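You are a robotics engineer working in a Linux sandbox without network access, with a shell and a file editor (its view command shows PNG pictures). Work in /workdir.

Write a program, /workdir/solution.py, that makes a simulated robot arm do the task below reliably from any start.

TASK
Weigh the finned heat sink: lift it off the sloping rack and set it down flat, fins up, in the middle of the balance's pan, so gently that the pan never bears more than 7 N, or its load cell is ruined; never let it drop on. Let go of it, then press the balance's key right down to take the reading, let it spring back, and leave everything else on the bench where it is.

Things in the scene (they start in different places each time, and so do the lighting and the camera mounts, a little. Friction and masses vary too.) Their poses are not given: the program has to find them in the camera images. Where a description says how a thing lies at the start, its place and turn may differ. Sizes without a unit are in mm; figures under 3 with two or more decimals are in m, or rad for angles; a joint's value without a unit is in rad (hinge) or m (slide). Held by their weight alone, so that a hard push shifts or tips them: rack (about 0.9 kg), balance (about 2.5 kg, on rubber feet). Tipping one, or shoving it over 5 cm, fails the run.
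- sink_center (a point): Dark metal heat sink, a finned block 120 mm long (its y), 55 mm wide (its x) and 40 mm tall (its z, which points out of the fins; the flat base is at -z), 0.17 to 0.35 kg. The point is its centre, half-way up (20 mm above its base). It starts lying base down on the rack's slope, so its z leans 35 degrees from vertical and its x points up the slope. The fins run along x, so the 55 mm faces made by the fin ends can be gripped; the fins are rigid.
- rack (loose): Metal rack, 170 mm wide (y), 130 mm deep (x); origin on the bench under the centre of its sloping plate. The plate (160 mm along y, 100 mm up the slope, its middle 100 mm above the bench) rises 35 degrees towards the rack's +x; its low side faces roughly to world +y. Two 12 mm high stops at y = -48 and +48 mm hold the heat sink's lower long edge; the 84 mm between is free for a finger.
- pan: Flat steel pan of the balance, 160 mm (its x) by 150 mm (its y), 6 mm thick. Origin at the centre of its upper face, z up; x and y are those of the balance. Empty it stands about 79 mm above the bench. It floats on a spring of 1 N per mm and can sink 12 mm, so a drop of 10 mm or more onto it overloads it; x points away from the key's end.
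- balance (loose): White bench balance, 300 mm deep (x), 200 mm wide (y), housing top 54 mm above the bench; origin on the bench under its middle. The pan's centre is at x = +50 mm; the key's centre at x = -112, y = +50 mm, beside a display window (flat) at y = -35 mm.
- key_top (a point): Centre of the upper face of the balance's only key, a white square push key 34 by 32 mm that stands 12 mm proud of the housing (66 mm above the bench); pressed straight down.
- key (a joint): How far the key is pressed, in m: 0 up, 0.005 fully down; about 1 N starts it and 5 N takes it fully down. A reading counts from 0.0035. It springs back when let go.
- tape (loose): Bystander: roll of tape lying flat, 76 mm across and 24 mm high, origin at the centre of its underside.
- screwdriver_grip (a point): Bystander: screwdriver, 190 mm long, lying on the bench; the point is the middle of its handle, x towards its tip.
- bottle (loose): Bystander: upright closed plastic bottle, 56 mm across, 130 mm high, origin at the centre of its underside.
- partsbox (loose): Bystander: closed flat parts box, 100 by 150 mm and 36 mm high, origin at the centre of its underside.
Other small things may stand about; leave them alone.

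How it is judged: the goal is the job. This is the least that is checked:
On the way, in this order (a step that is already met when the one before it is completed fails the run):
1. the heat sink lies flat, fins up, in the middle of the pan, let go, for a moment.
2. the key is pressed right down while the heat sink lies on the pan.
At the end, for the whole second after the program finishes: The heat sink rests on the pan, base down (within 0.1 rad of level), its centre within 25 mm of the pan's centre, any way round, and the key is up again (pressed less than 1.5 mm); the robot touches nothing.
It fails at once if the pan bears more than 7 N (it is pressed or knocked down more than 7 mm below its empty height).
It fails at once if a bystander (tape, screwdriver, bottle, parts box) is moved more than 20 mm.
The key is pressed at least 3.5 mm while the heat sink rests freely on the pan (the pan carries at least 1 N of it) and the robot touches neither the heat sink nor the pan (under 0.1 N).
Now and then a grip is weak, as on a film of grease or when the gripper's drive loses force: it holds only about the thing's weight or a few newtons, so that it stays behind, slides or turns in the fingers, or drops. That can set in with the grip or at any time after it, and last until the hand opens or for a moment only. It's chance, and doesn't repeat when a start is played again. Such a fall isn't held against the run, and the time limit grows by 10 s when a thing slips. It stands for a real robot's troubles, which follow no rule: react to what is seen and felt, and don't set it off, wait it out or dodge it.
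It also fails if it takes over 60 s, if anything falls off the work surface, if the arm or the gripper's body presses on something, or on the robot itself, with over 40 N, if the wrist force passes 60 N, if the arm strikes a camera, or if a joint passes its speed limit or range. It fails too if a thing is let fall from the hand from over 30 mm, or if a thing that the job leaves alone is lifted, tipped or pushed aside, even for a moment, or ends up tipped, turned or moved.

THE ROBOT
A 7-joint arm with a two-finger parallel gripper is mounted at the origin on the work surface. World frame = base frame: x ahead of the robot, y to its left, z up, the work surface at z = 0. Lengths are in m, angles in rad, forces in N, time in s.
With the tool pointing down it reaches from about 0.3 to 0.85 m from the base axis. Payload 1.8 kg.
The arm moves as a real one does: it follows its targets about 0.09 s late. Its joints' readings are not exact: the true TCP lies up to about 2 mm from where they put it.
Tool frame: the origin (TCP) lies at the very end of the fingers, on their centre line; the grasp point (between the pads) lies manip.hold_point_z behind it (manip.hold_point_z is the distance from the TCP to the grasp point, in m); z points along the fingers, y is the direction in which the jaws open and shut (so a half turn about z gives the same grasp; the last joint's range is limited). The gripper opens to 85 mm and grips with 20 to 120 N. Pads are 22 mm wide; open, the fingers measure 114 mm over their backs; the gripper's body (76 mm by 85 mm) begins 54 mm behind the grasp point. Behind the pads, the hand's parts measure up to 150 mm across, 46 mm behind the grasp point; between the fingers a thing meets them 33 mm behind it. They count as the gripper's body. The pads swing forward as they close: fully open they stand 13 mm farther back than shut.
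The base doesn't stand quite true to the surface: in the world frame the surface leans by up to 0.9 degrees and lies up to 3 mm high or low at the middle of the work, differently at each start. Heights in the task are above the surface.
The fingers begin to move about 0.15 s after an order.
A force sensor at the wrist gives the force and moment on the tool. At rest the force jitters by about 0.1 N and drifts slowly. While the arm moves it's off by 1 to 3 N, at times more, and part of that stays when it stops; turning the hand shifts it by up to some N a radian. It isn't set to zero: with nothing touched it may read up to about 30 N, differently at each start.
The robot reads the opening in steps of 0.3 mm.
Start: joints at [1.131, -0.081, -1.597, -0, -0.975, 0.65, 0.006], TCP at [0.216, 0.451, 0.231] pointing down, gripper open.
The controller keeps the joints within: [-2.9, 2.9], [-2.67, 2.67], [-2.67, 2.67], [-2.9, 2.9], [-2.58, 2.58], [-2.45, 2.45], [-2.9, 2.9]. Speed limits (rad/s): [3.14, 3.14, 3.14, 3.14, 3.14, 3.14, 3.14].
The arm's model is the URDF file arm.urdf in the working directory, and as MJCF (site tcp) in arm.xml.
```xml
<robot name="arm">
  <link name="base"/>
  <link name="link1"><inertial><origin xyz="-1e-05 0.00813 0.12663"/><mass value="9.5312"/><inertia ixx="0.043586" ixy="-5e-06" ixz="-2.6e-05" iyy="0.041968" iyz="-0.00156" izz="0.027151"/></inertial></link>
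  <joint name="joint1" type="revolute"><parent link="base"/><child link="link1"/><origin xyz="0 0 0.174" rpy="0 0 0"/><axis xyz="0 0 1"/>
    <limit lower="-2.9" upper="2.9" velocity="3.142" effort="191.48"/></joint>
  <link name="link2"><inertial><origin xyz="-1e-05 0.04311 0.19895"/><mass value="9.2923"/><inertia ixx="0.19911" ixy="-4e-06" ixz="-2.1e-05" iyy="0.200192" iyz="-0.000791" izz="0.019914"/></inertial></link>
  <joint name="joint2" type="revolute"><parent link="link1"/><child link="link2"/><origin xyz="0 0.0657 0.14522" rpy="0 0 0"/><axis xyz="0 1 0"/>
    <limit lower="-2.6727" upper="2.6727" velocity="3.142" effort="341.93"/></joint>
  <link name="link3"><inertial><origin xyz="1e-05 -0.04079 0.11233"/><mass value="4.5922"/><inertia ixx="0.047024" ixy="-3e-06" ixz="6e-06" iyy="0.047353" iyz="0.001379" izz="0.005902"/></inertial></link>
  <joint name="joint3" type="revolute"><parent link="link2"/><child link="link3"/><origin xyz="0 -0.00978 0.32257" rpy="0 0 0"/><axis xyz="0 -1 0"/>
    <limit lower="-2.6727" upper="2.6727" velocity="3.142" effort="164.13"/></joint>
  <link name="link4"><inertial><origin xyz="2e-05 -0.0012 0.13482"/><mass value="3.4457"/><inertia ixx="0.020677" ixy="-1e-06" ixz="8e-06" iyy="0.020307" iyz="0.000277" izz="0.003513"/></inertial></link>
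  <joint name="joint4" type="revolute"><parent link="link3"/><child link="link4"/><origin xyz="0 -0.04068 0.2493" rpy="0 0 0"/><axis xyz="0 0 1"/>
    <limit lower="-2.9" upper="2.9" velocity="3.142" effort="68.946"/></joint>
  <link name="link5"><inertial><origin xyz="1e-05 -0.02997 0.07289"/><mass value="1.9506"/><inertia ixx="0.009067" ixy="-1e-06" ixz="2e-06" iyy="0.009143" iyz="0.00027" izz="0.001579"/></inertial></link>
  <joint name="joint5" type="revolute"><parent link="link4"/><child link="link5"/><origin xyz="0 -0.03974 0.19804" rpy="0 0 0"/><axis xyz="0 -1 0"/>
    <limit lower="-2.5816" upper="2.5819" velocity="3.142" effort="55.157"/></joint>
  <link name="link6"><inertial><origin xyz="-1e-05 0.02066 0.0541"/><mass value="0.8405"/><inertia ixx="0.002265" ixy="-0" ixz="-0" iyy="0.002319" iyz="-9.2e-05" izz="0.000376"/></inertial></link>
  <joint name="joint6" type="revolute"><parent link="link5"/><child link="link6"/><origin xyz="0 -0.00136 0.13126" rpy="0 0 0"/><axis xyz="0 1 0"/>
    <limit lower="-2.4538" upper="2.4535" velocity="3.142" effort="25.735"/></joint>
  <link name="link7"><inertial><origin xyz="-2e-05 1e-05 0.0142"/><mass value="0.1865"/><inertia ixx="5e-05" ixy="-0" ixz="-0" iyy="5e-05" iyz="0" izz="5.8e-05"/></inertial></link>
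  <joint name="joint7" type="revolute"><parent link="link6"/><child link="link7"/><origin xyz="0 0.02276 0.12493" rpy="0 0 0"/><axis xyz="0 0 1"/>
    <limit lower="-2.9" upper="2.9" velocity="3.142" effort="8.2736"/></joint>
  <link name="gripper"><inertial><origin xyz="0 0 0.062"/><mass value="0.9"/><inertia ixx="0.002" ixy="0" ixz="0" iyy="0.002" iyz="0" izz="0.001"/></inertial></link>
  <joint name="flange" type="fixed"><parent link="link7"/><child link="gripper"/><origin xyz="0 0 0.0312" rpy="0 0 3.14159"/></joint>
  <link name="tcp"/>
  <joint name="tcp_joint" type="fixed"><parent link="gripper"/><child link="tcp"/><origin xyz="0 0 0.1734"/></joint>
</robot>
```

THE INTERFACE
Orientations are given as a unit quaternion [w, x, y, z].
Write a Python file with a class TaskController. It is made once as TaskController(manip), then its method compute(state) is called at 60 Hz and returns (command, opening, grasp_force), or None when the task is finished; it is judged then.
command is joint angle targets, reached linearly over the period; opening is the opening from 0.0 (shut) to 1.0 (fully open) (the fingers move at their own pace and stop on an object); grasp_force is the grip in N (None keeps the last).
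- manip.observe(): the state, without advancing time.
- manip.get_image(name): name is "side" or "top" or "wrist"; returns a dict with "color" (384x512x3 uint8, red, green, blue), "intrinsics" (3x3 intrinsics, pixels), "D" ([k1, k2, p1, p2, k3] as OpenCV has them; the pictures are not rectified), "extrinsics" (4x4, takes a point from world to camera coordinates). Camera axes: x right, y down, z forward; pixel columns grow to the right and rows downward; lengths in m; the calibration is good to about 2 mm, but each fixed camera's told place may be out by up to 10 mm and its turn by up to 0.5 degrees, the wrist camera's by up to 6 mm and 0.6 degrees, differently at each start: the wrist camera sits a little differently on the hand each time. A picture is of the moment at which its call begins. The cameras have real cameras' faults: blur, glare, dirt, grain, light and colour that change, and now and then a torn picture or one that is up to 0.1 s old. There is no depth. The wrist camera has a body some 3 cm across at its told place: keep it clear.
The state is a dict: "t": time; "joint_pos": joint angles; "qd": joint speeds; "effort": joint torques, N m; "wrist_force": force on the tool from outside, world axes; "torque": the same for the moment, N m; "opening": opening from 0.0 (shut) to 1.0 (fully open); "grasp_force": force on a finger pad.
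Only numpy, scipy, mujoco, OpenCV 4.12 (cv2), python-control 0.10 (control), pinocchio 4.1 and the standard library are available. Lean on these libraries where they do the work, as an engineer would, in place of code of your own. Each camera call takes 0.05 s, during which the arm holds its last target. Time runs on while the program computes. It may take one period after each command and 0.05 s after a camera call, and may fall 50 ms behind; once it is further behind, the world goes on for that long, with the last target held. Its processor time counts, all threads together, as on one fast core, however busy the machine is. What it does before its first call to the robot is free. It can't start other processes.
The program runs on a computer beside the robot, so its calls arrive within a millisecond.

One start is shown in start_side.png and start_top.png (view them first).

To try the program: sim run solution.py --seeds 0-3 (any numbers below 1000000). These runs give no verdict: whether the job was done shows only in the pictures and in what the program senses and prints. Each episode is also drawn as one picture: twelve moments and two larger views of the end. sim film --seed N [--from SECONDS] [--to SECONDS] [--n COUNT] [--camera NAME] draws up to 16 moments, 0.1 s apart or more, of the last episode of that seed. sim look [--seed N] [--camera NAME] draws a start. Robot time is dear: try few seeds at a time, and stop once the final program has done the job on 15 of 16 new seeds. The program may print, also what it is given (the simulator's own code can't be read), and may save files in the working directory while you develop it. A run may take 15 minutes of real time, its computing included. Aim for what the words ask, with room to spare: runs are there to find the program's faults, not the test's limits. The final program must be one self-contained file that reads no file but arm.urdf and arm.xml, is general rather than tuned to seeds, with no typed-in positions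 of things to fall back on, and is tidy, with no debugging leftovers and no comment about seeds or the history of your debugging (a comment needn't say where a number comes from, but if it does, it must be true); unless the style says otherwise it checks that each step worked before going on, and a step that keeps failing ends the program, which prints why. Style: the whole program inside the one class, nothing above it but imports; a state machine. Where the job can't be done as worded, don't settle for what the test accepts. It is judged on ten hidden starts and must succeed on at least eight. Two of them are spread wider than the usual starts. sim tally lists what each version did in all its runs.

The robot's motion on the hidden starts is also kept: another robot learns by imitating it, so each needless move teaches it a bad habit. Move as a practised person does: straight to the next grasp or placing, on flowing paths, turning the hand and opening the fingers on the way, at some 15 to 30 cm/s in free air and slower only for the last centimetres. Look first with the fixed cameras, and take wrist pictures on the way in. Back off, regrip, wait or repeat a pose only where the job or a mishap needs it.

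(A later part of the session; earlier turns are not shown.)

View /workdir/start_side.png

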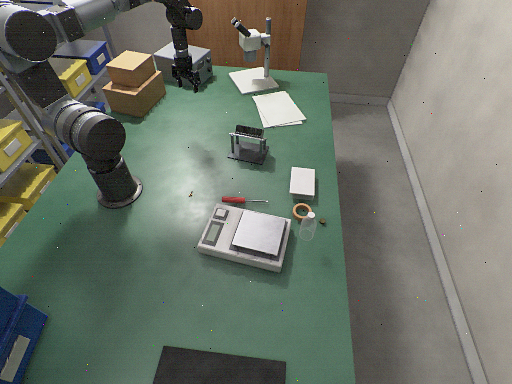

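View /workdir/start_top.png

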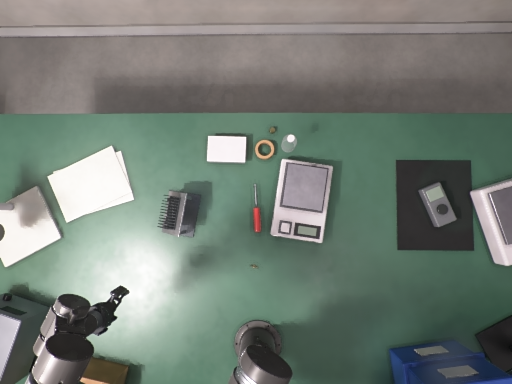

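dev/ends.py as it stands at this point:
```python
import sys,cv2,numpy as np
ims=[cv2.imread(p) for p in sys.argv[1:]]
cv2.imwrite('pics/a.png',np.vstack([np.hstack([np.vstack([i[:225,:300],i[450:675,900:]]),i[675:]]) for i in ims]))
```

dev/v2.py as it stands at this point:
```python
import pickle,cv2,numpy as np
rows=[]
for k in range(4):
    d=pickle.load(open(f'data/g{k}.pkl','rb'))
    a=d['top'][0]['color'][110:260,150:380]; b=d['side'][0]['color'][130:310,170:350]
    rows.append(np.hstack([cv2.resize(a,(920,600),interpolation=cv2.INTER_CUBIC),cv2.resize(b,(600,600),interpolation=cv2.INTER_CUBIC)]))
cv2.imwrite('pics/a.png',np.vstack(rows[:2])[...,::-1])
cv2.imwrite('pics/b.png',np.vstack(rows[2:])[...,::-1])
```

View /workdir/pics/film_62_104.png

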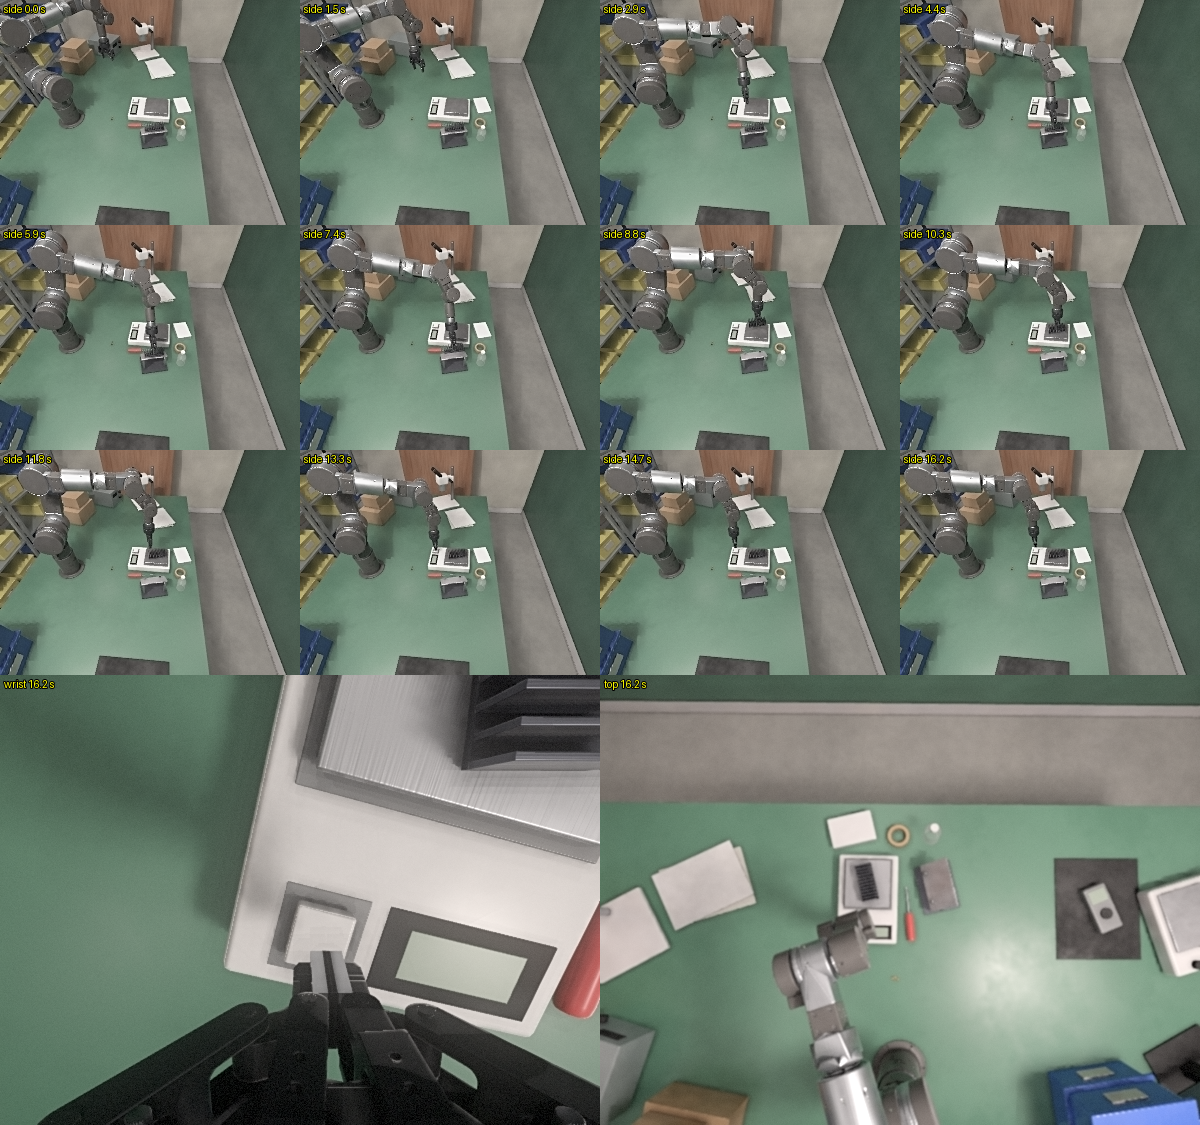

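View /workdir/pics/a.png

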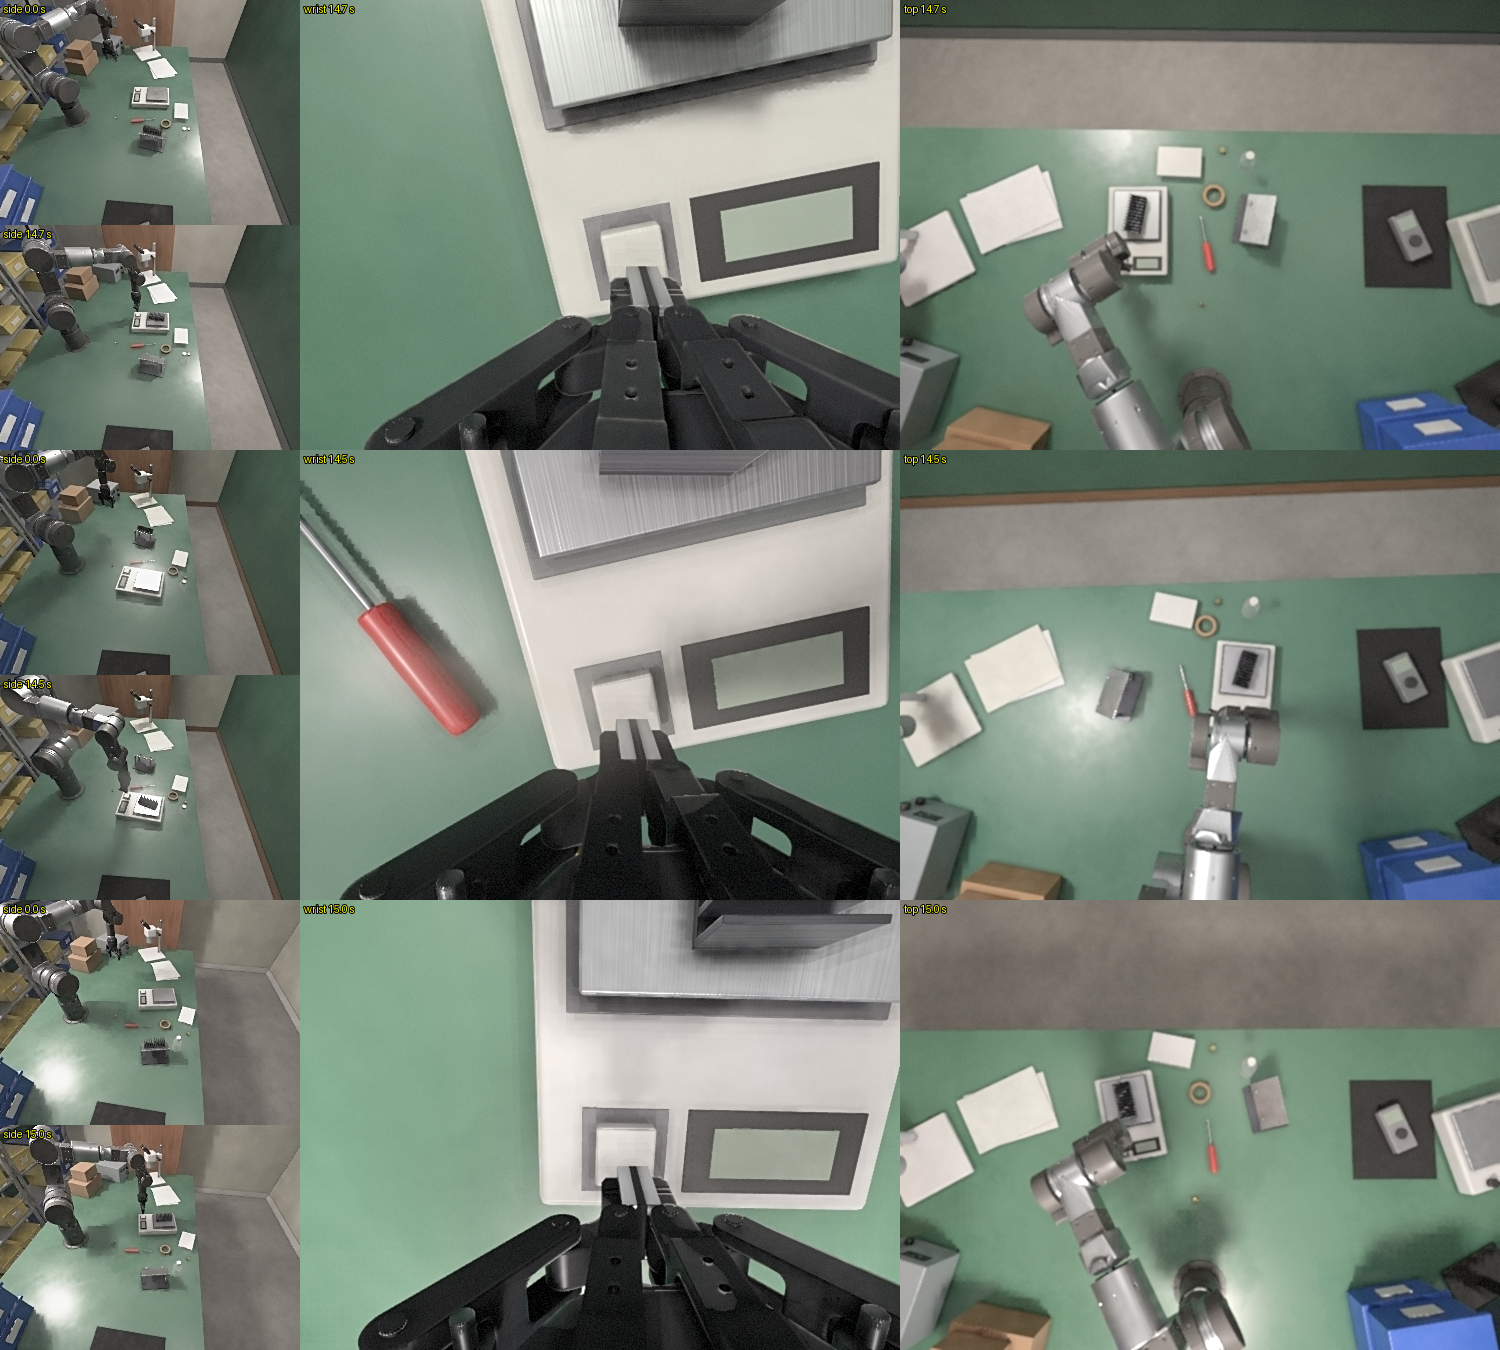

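```bash
cd /workdir && sim run solution.py --seeds 108-111
```

```text
seed 108: ran (15.28 s, 0.28 s of it while the program computed)
  peaks (forces smoothed over 0.04 s; joint_speed as a share of its limit): {'wrist_N': 13.82, 'joint_speed': 0.35}
  printed:
    9.6 s: the pan bears 2.4 N -> release
    13.2 s: the key gave way and stopped under 14 N -> withdraw
    14.0 s: the reading is taken, with the heat sink 5 mm off centre -> done
seed 109: ran (14.36 s, 0.26 s of it while the program computed)
  peaks (forces smoothed over 0.04 s; joint_speed as a share of its limit): {'wrist_N': 12.04, 'joint_speed': 0.4}
  printed:
    8.9 s: the pan bears 2.5 N -> release
    12.2 s: the key gave way and stopped under 12 N -> withdraw
    13.1 s: the reading is taken, with the heat sink 3 mm off centre -> done
seed 110: ran (13.98 s, 0.27 s of it while the program computed)
  peaks (forces smoothed over 0.04 s; joint_speed as a share of its limit): {'wrist_N': 13.5, 'joint_speed': 0.43}
  printed:
    8.3 s: the pan bears 2.0 N -> release
    11.8 s: the key gave way and stopped under 14 N -> withdraw
    12.7 s: the reading is taken, with the heat sink 3 mm off centre -> done
seed 111: ran (17.22 s, 0.29 s of it while the program computed)
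  peaks (forces smoothed over 0.04 s; joint_speed as a share of its limit): {'wrist_N': 12.78, 'joint_speed': 0.41}
  printed:
    5.7 s: the grip is weak -> put_back
    11.7 s: the pan bears 2.4 N -> release
    15.1 s: the key gave way and stopped under 13 N -> withdraw
    15.9 s: the reading is taken, with the heat sink 5 mm off centre -> done
seed 108 drawn, picture: /workdir/pics/film_66_108.png
seed 109 drawn, picture: /workdir/pics/film_66_109.png
seed 110 drawn, picture: /workdir/pics/film_66_110.png
seed 111 drawn, picture: /workdir/pics/film_66_111.png
4 run
```

```bash
cd /workdir && python dev/ends.py pics/film_66_1{08,09,10,11}.png
```

View /workdir/pics/a.png

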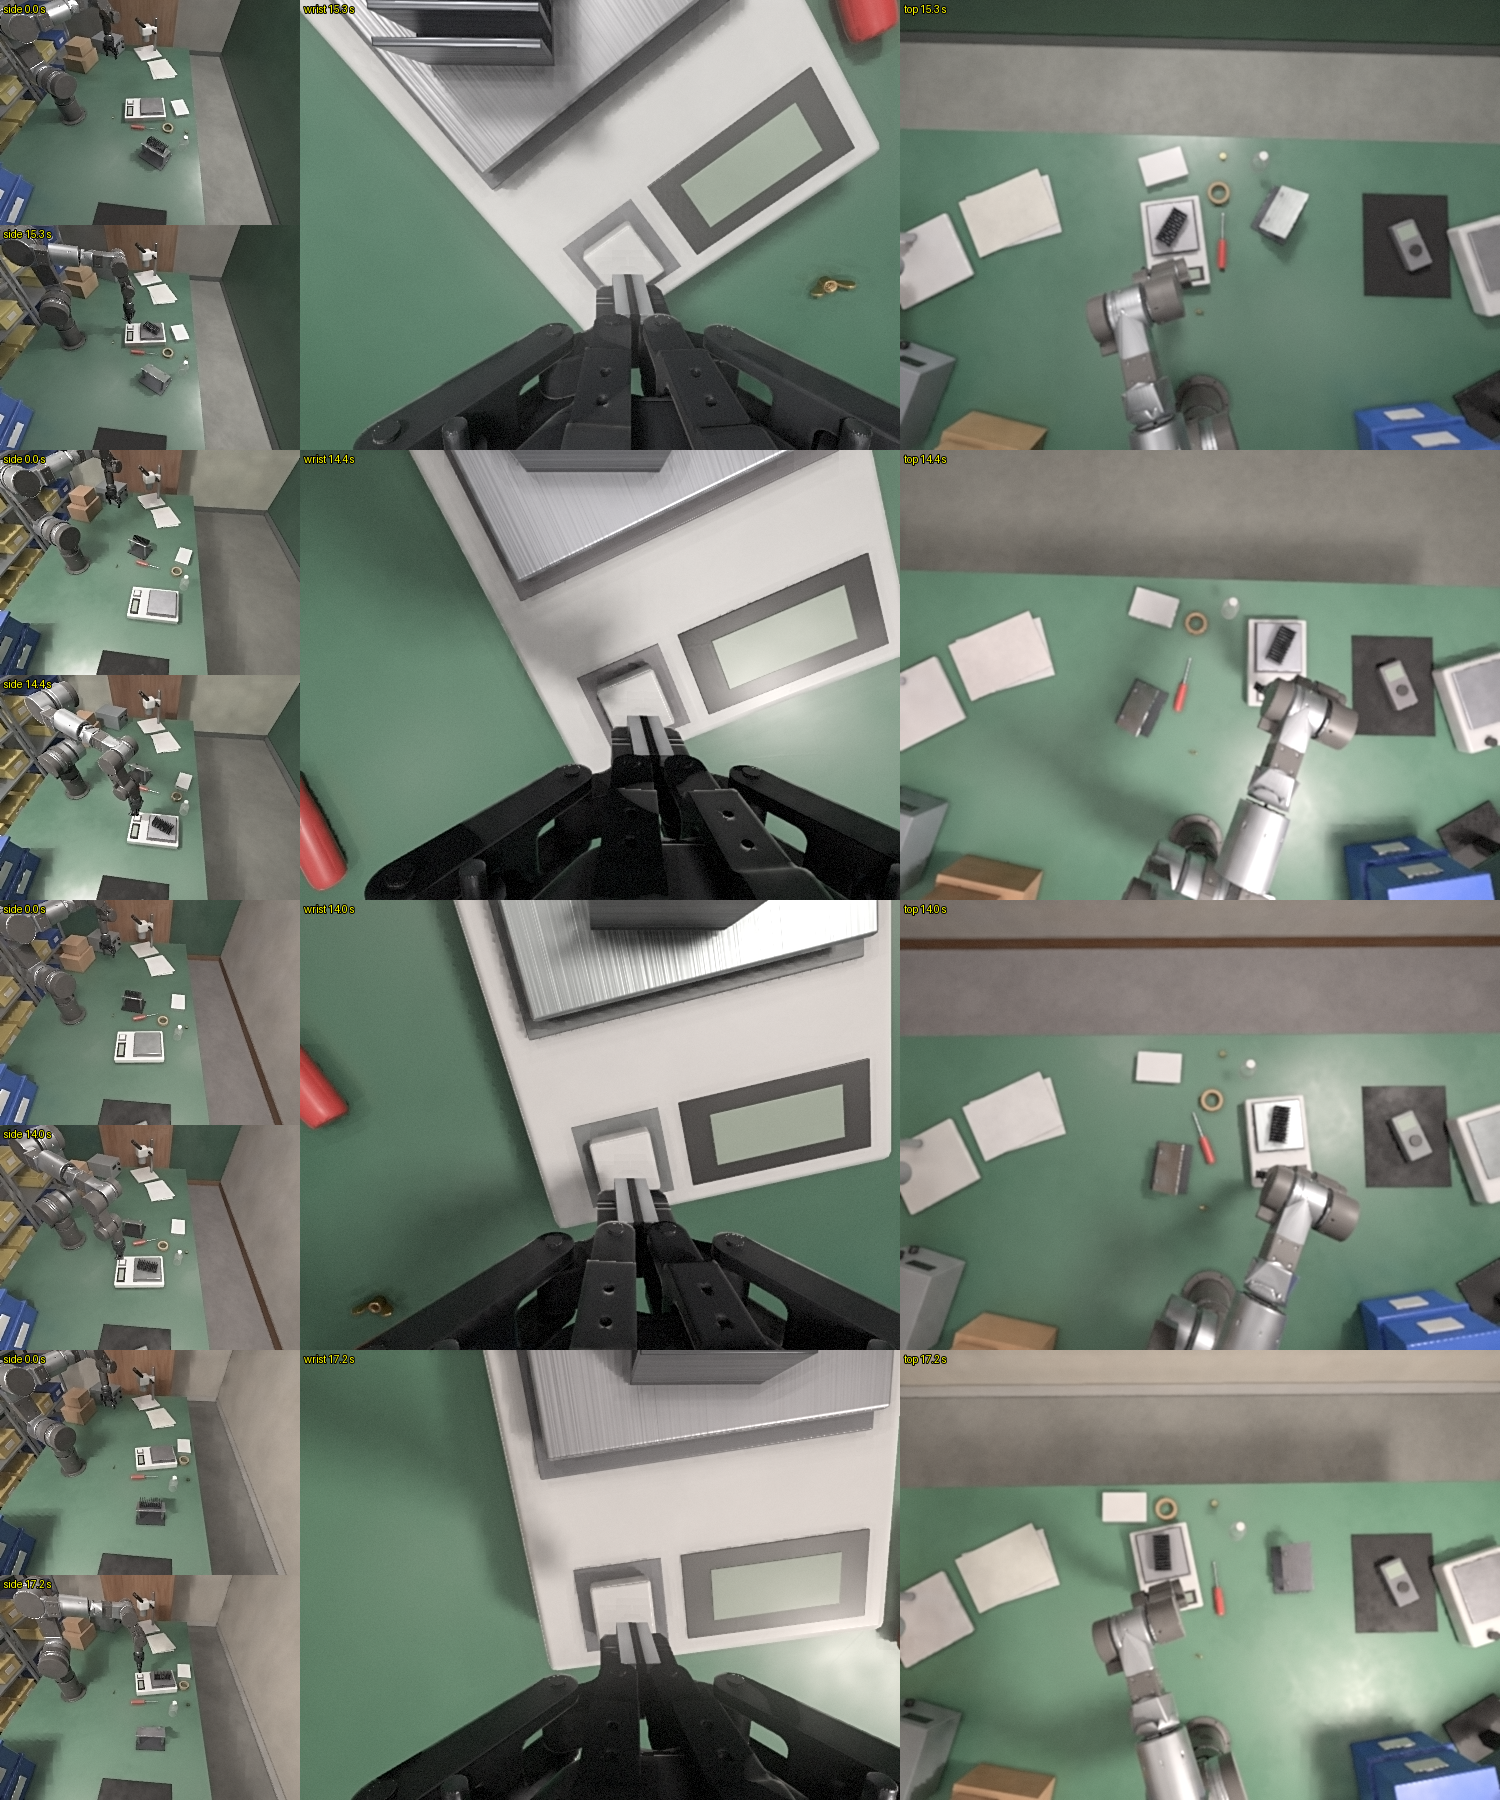

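```bash
cd /workdir && sim run solution.py --seeds 112-115 && python dev/ends.py pics/film_*_11[2345].png; sim tally | tail -3
```

View /workdir/pics/a.png

```text
seed 112: ran (15.4 s, 0.32 s of it while the program computed)
  peaks (forces smoothed over 0.04 s; joint_speed as a share of its limit): {'wrist_N': 13.1, 'joint_speed': 0.33}
  printed:
    9.7 s: the pan bears 1.7 N -> release
    13.3 s: the key gave way and stopped under 13 N -> withdraw
    14.1 s: the reading is taken, with the heat sink 3 mm off centre -> done
seed 113: ran (16.94 s, 0.33 s of it while the program computed)
  peaks (forces smoothed over 0.04 s; joint_speed as a share of its limit): {'wrist_N': 12.14, 'joint_speed': 0.39}
  printed:
    5.0 s: the grip is weak -> put_back
    11.4 s: the pan bears 2.2 N -> release
    14.8 s: the key gave way and stopped under 11 N -> withdraw
    15.6 s: the reading is taken, with the heat sink 1 mm off centre -> done
seed 114: ran (15.19 s, 0.34 s of it while the program computed)
  peaks (forces smoothed over 0.04 s; joint_speed as a share of its limit): {'wrist_N': 12.45, 'joint_speed': 0.49}
  printed:
    9.5 s: the pan bears 1.9 N -> release
    13.1 s: the key gave way and stopped under 12 N -> withdraw
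    13.9 s: the reading is taken, with the heat sink 4 mm off centre -> done
seed 115: ran (14.89 s, 0.28 s of it while the program computed)
  peaks (forces smoothed over 0.04 s; joint_speed as a share of its limit): {'wrist_N': 12.06, 'joint_speed': 0.37}
  printed:
    9.3 s: the pan bears 2.3 N -> release
    12.8 s: the key gave way and stopped under 12 N -> withdraw
    13.6 s: the reading is taken, with the heat sink 3 mm off centre -> done
seed 112 drawn, picture: /workdir/pics/film_70_112.png
seed 113 drawn, picture: /workdir/pics/film_70_113.png
seed 114 drawn, picture: /workdir/pics/film_70_114.png
seed 115 drawn, picture: /workdir/pics/film_70_115.png
4 run
version 10, dev/logged.py: 3 runs, on seeds 14-15,17; peak wrist force 13 N, highest fall 107 mm, largest shift of a thing to be left alone 292 mm
version 11, dev/logged.py: 3 runs, on seeds 14,18-19; peak wrist force 13 N, highest fall 101 mm, largest shift of a thing to be left alone 39 mm
version 12, solution.py as it stands: 16 runs, on seeds 100-115; peak wrist force 14 N, highest fall 0 mm, largest shift of a thing to be left alone 2 mm
```

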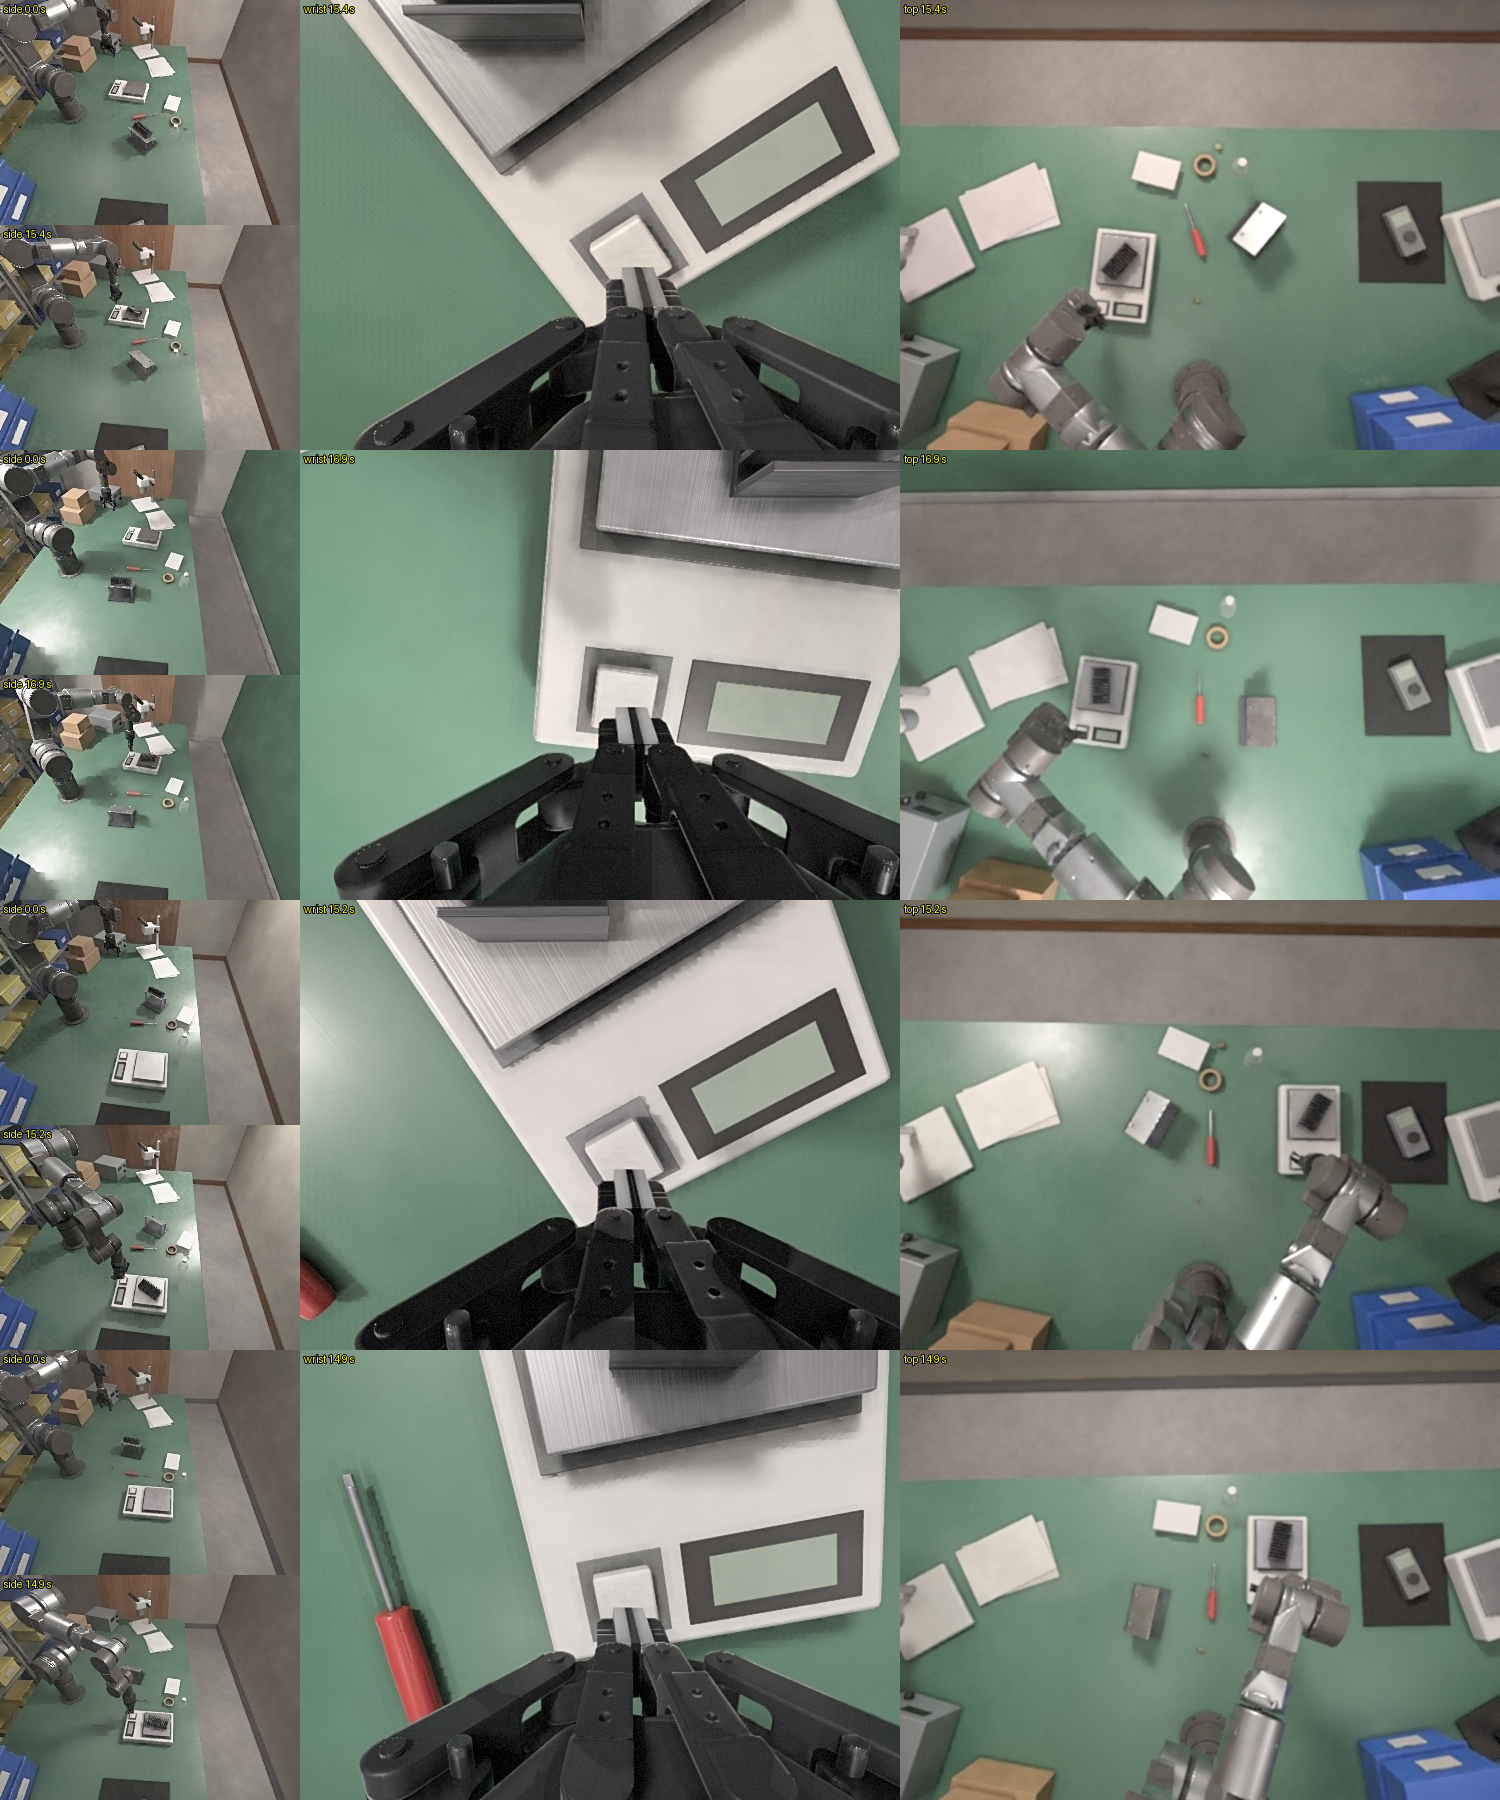

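```bash
cd /workdir && sim --help 2>&1 | head -30; sim tally --help 2>&1 | head; sim tally | tail -1; grep -niE "seed|debug|todo|pickle|imwrite|open\(" solution.py; ls pics/film_*_1[01][0-9].png
```

```bash
cd /workdir && python - <<'E'
import glob,cv2,numpy as np
rows=[]
for p in sorted(glob.glob('pics/film_*_1[01][0-9].png'),key=lambda p:p[-7:]):
    i=cv2.imread(p)
    a,b=i[70:200,95:215].astype(np.float32),i[520:650,995:1115].astype(np.float32)
    b*=np.median(a.reshape(-1,3),0)/np.median(b.reshape(-1,3),0)
    t=np.hstack([a,np.clip(np.abs(a-b)*4,0,255)]).astype(np.uint8)
    t=cv2.resize(t,None,fx=2,fy=2,interpolation=cv2.INTER_CUBIC)
    cv2.putText(t,p[-7:-4],(2,14),0,0.5,(0,255,255),1)
    rows.append(t)
cv2.imwrite('pics/b.png',np.vstack([np.hstack(rows[k:k+4]) for k in range(0,16,4)]))
E
```

View /workdir/pics/b.png

```text
usage: sim [-h] {run,look,film,tally} ...

positional arguments:
  {run,look,film,tally}

options:
  -h, --help            show this help message and exit
usage: sim tally [-h] [program]

positional arguments:
  program

options:
  -h, --help  show this help message and exit
version 12, solution.py as it stands: 16 runs, on seeds 100-115; peak wrist force 14 N, highest fall 0 mm, largest shift of a thing to be left alone 2 mm
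pics/film_58_100.png
pics/film_58_101.png
pics/film_58_102.png
pics/film_58_103.png
pics/film_62_104.png
pics/film_62_105.png
pics/film_62_106.png
pics/film_62_107.png
pics/film_66_108.png
pics/film_66_109.png
pics/film_66_110.png
pics/film_66_111.png
pics/film_70_112.png
pics/film_70_113.png
pics/film_70_114.png
pics/film_70_115.png
```

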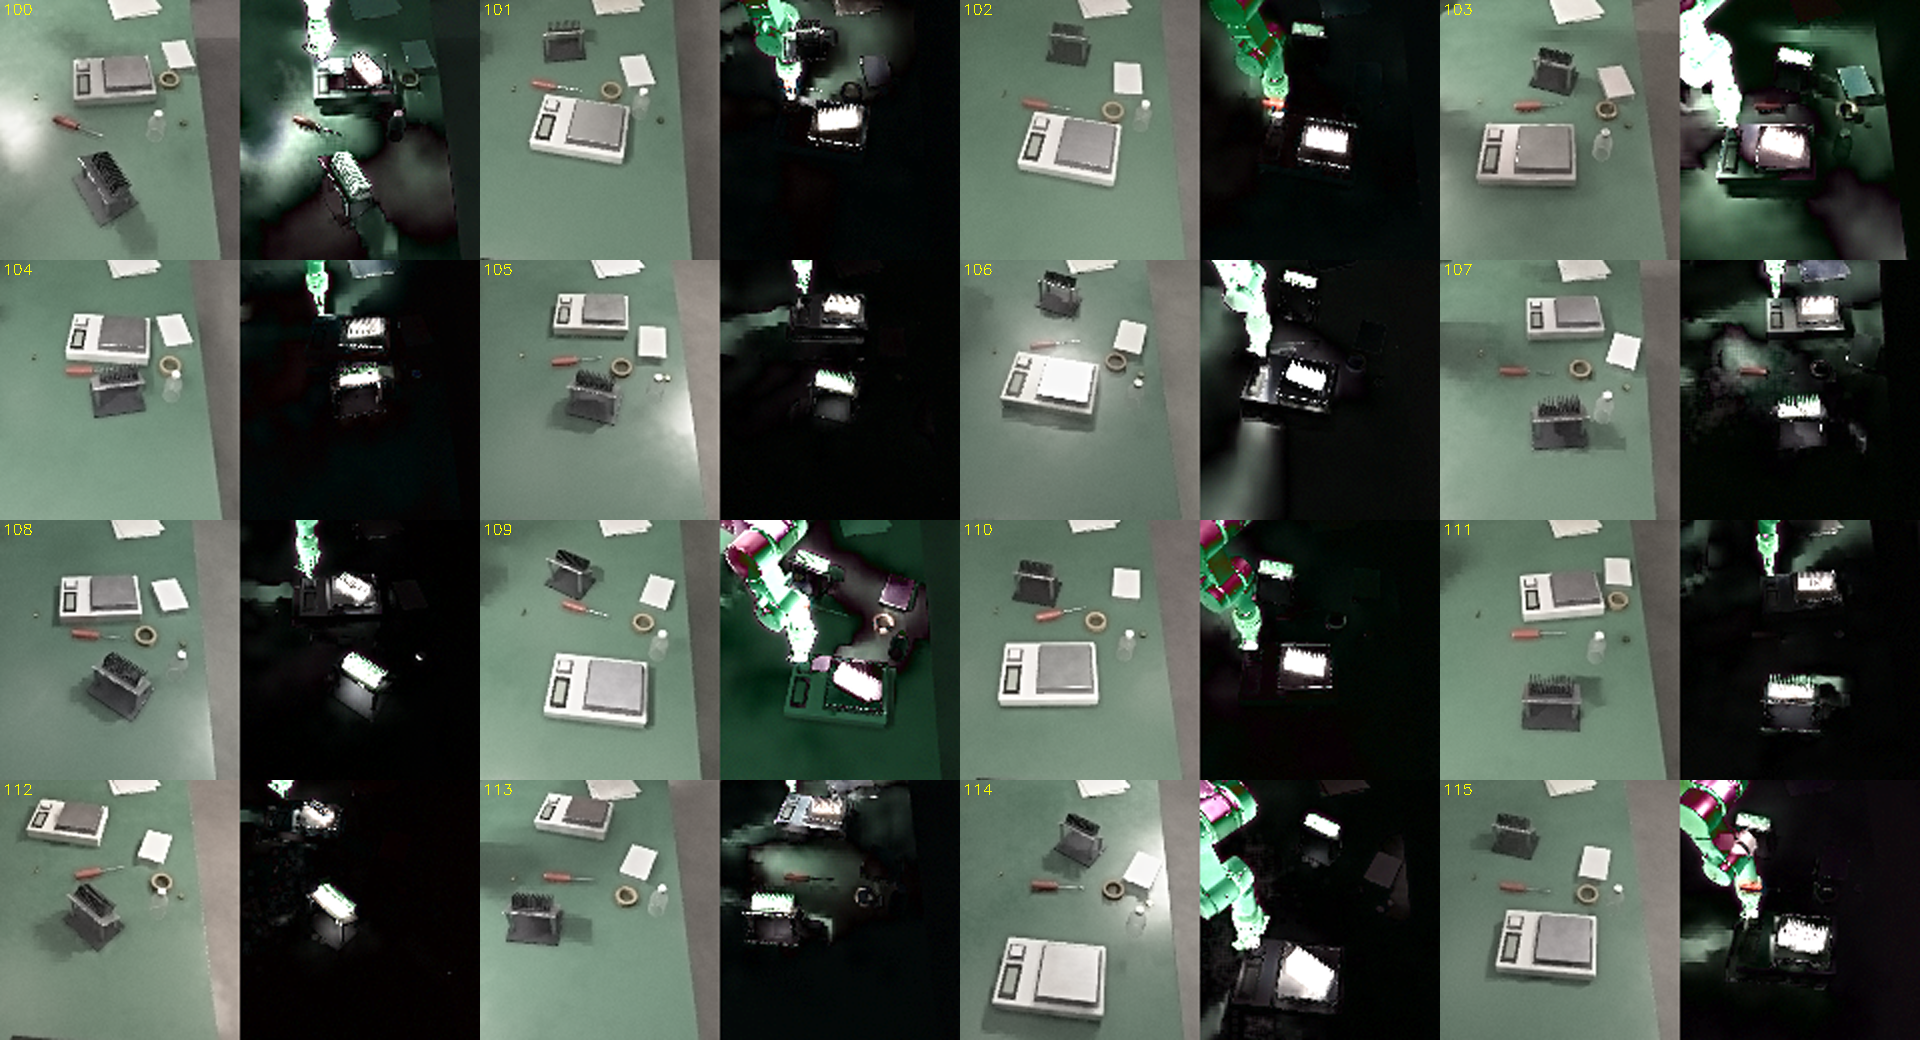

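```bash
cd /workdir && sim film --seed 108 --n 6 --camera top; sim film --seed 100 --n 6 --camera top; python -c "
import cv2,glob,os
for p in sorted(glob.glob('pics/*.png'),key=os.path.getmtime)[-2:]: print(p,cv2.imread(p).shape)"
```

```text
picture: /workdir/pics/part_2_108.png
picture: /workdir/pics/part_3_100.png
pics/part_2_108.png (600, 1200, 3)
pics/part_3_100.png (600, 1200, 3)
```

```bash
cd /workdir && python - <<'E'
import cv2,numpy as np
out=[]
for p,(x0,x1,y0,y1) in (('pics/part_2_108.png',(190,260,85,155)),('pics/part_3_100.png',(180,250,135,205))):
    i=cv2.imread(p)
    out.append(np.hstack([cv2.resize(i[r*300+y0:r*300+y1,c*400+x0:c*400+x1],None,fx=4.5,fy=4.5,interpolation=cv2.INTER_CUBIC) for r in (0,1) for c in (0,1,2)]))
a=np.vstack(out); b=cv2.imread('pics/part_2_108.png')
b=np.hstack([b,np.zeros((600,a.shape[1]-1200,3),np.uint8)])
cv2.imwrite('pics/b.png',np.vstack([a,b]))
E
```

View /workdir/pics/b.png

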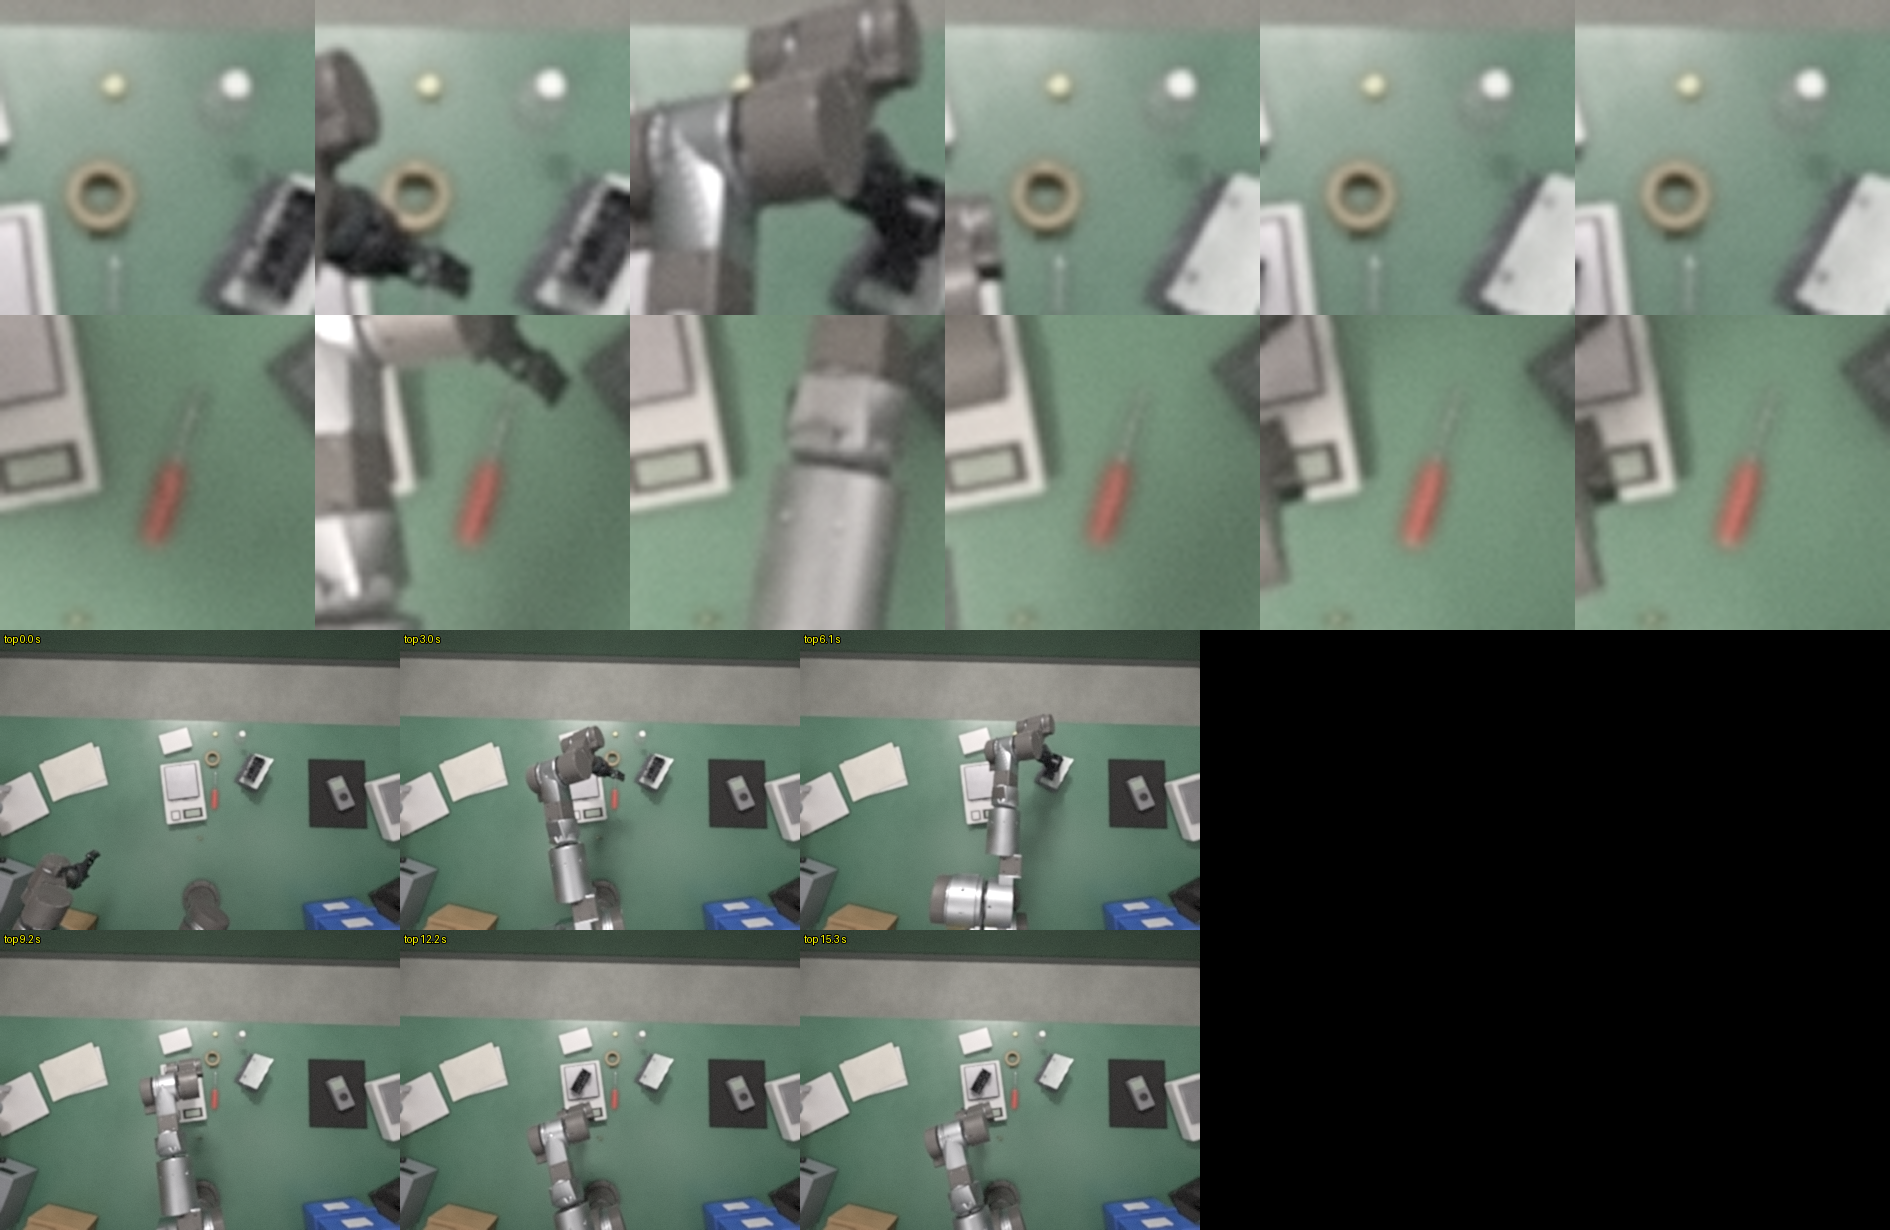

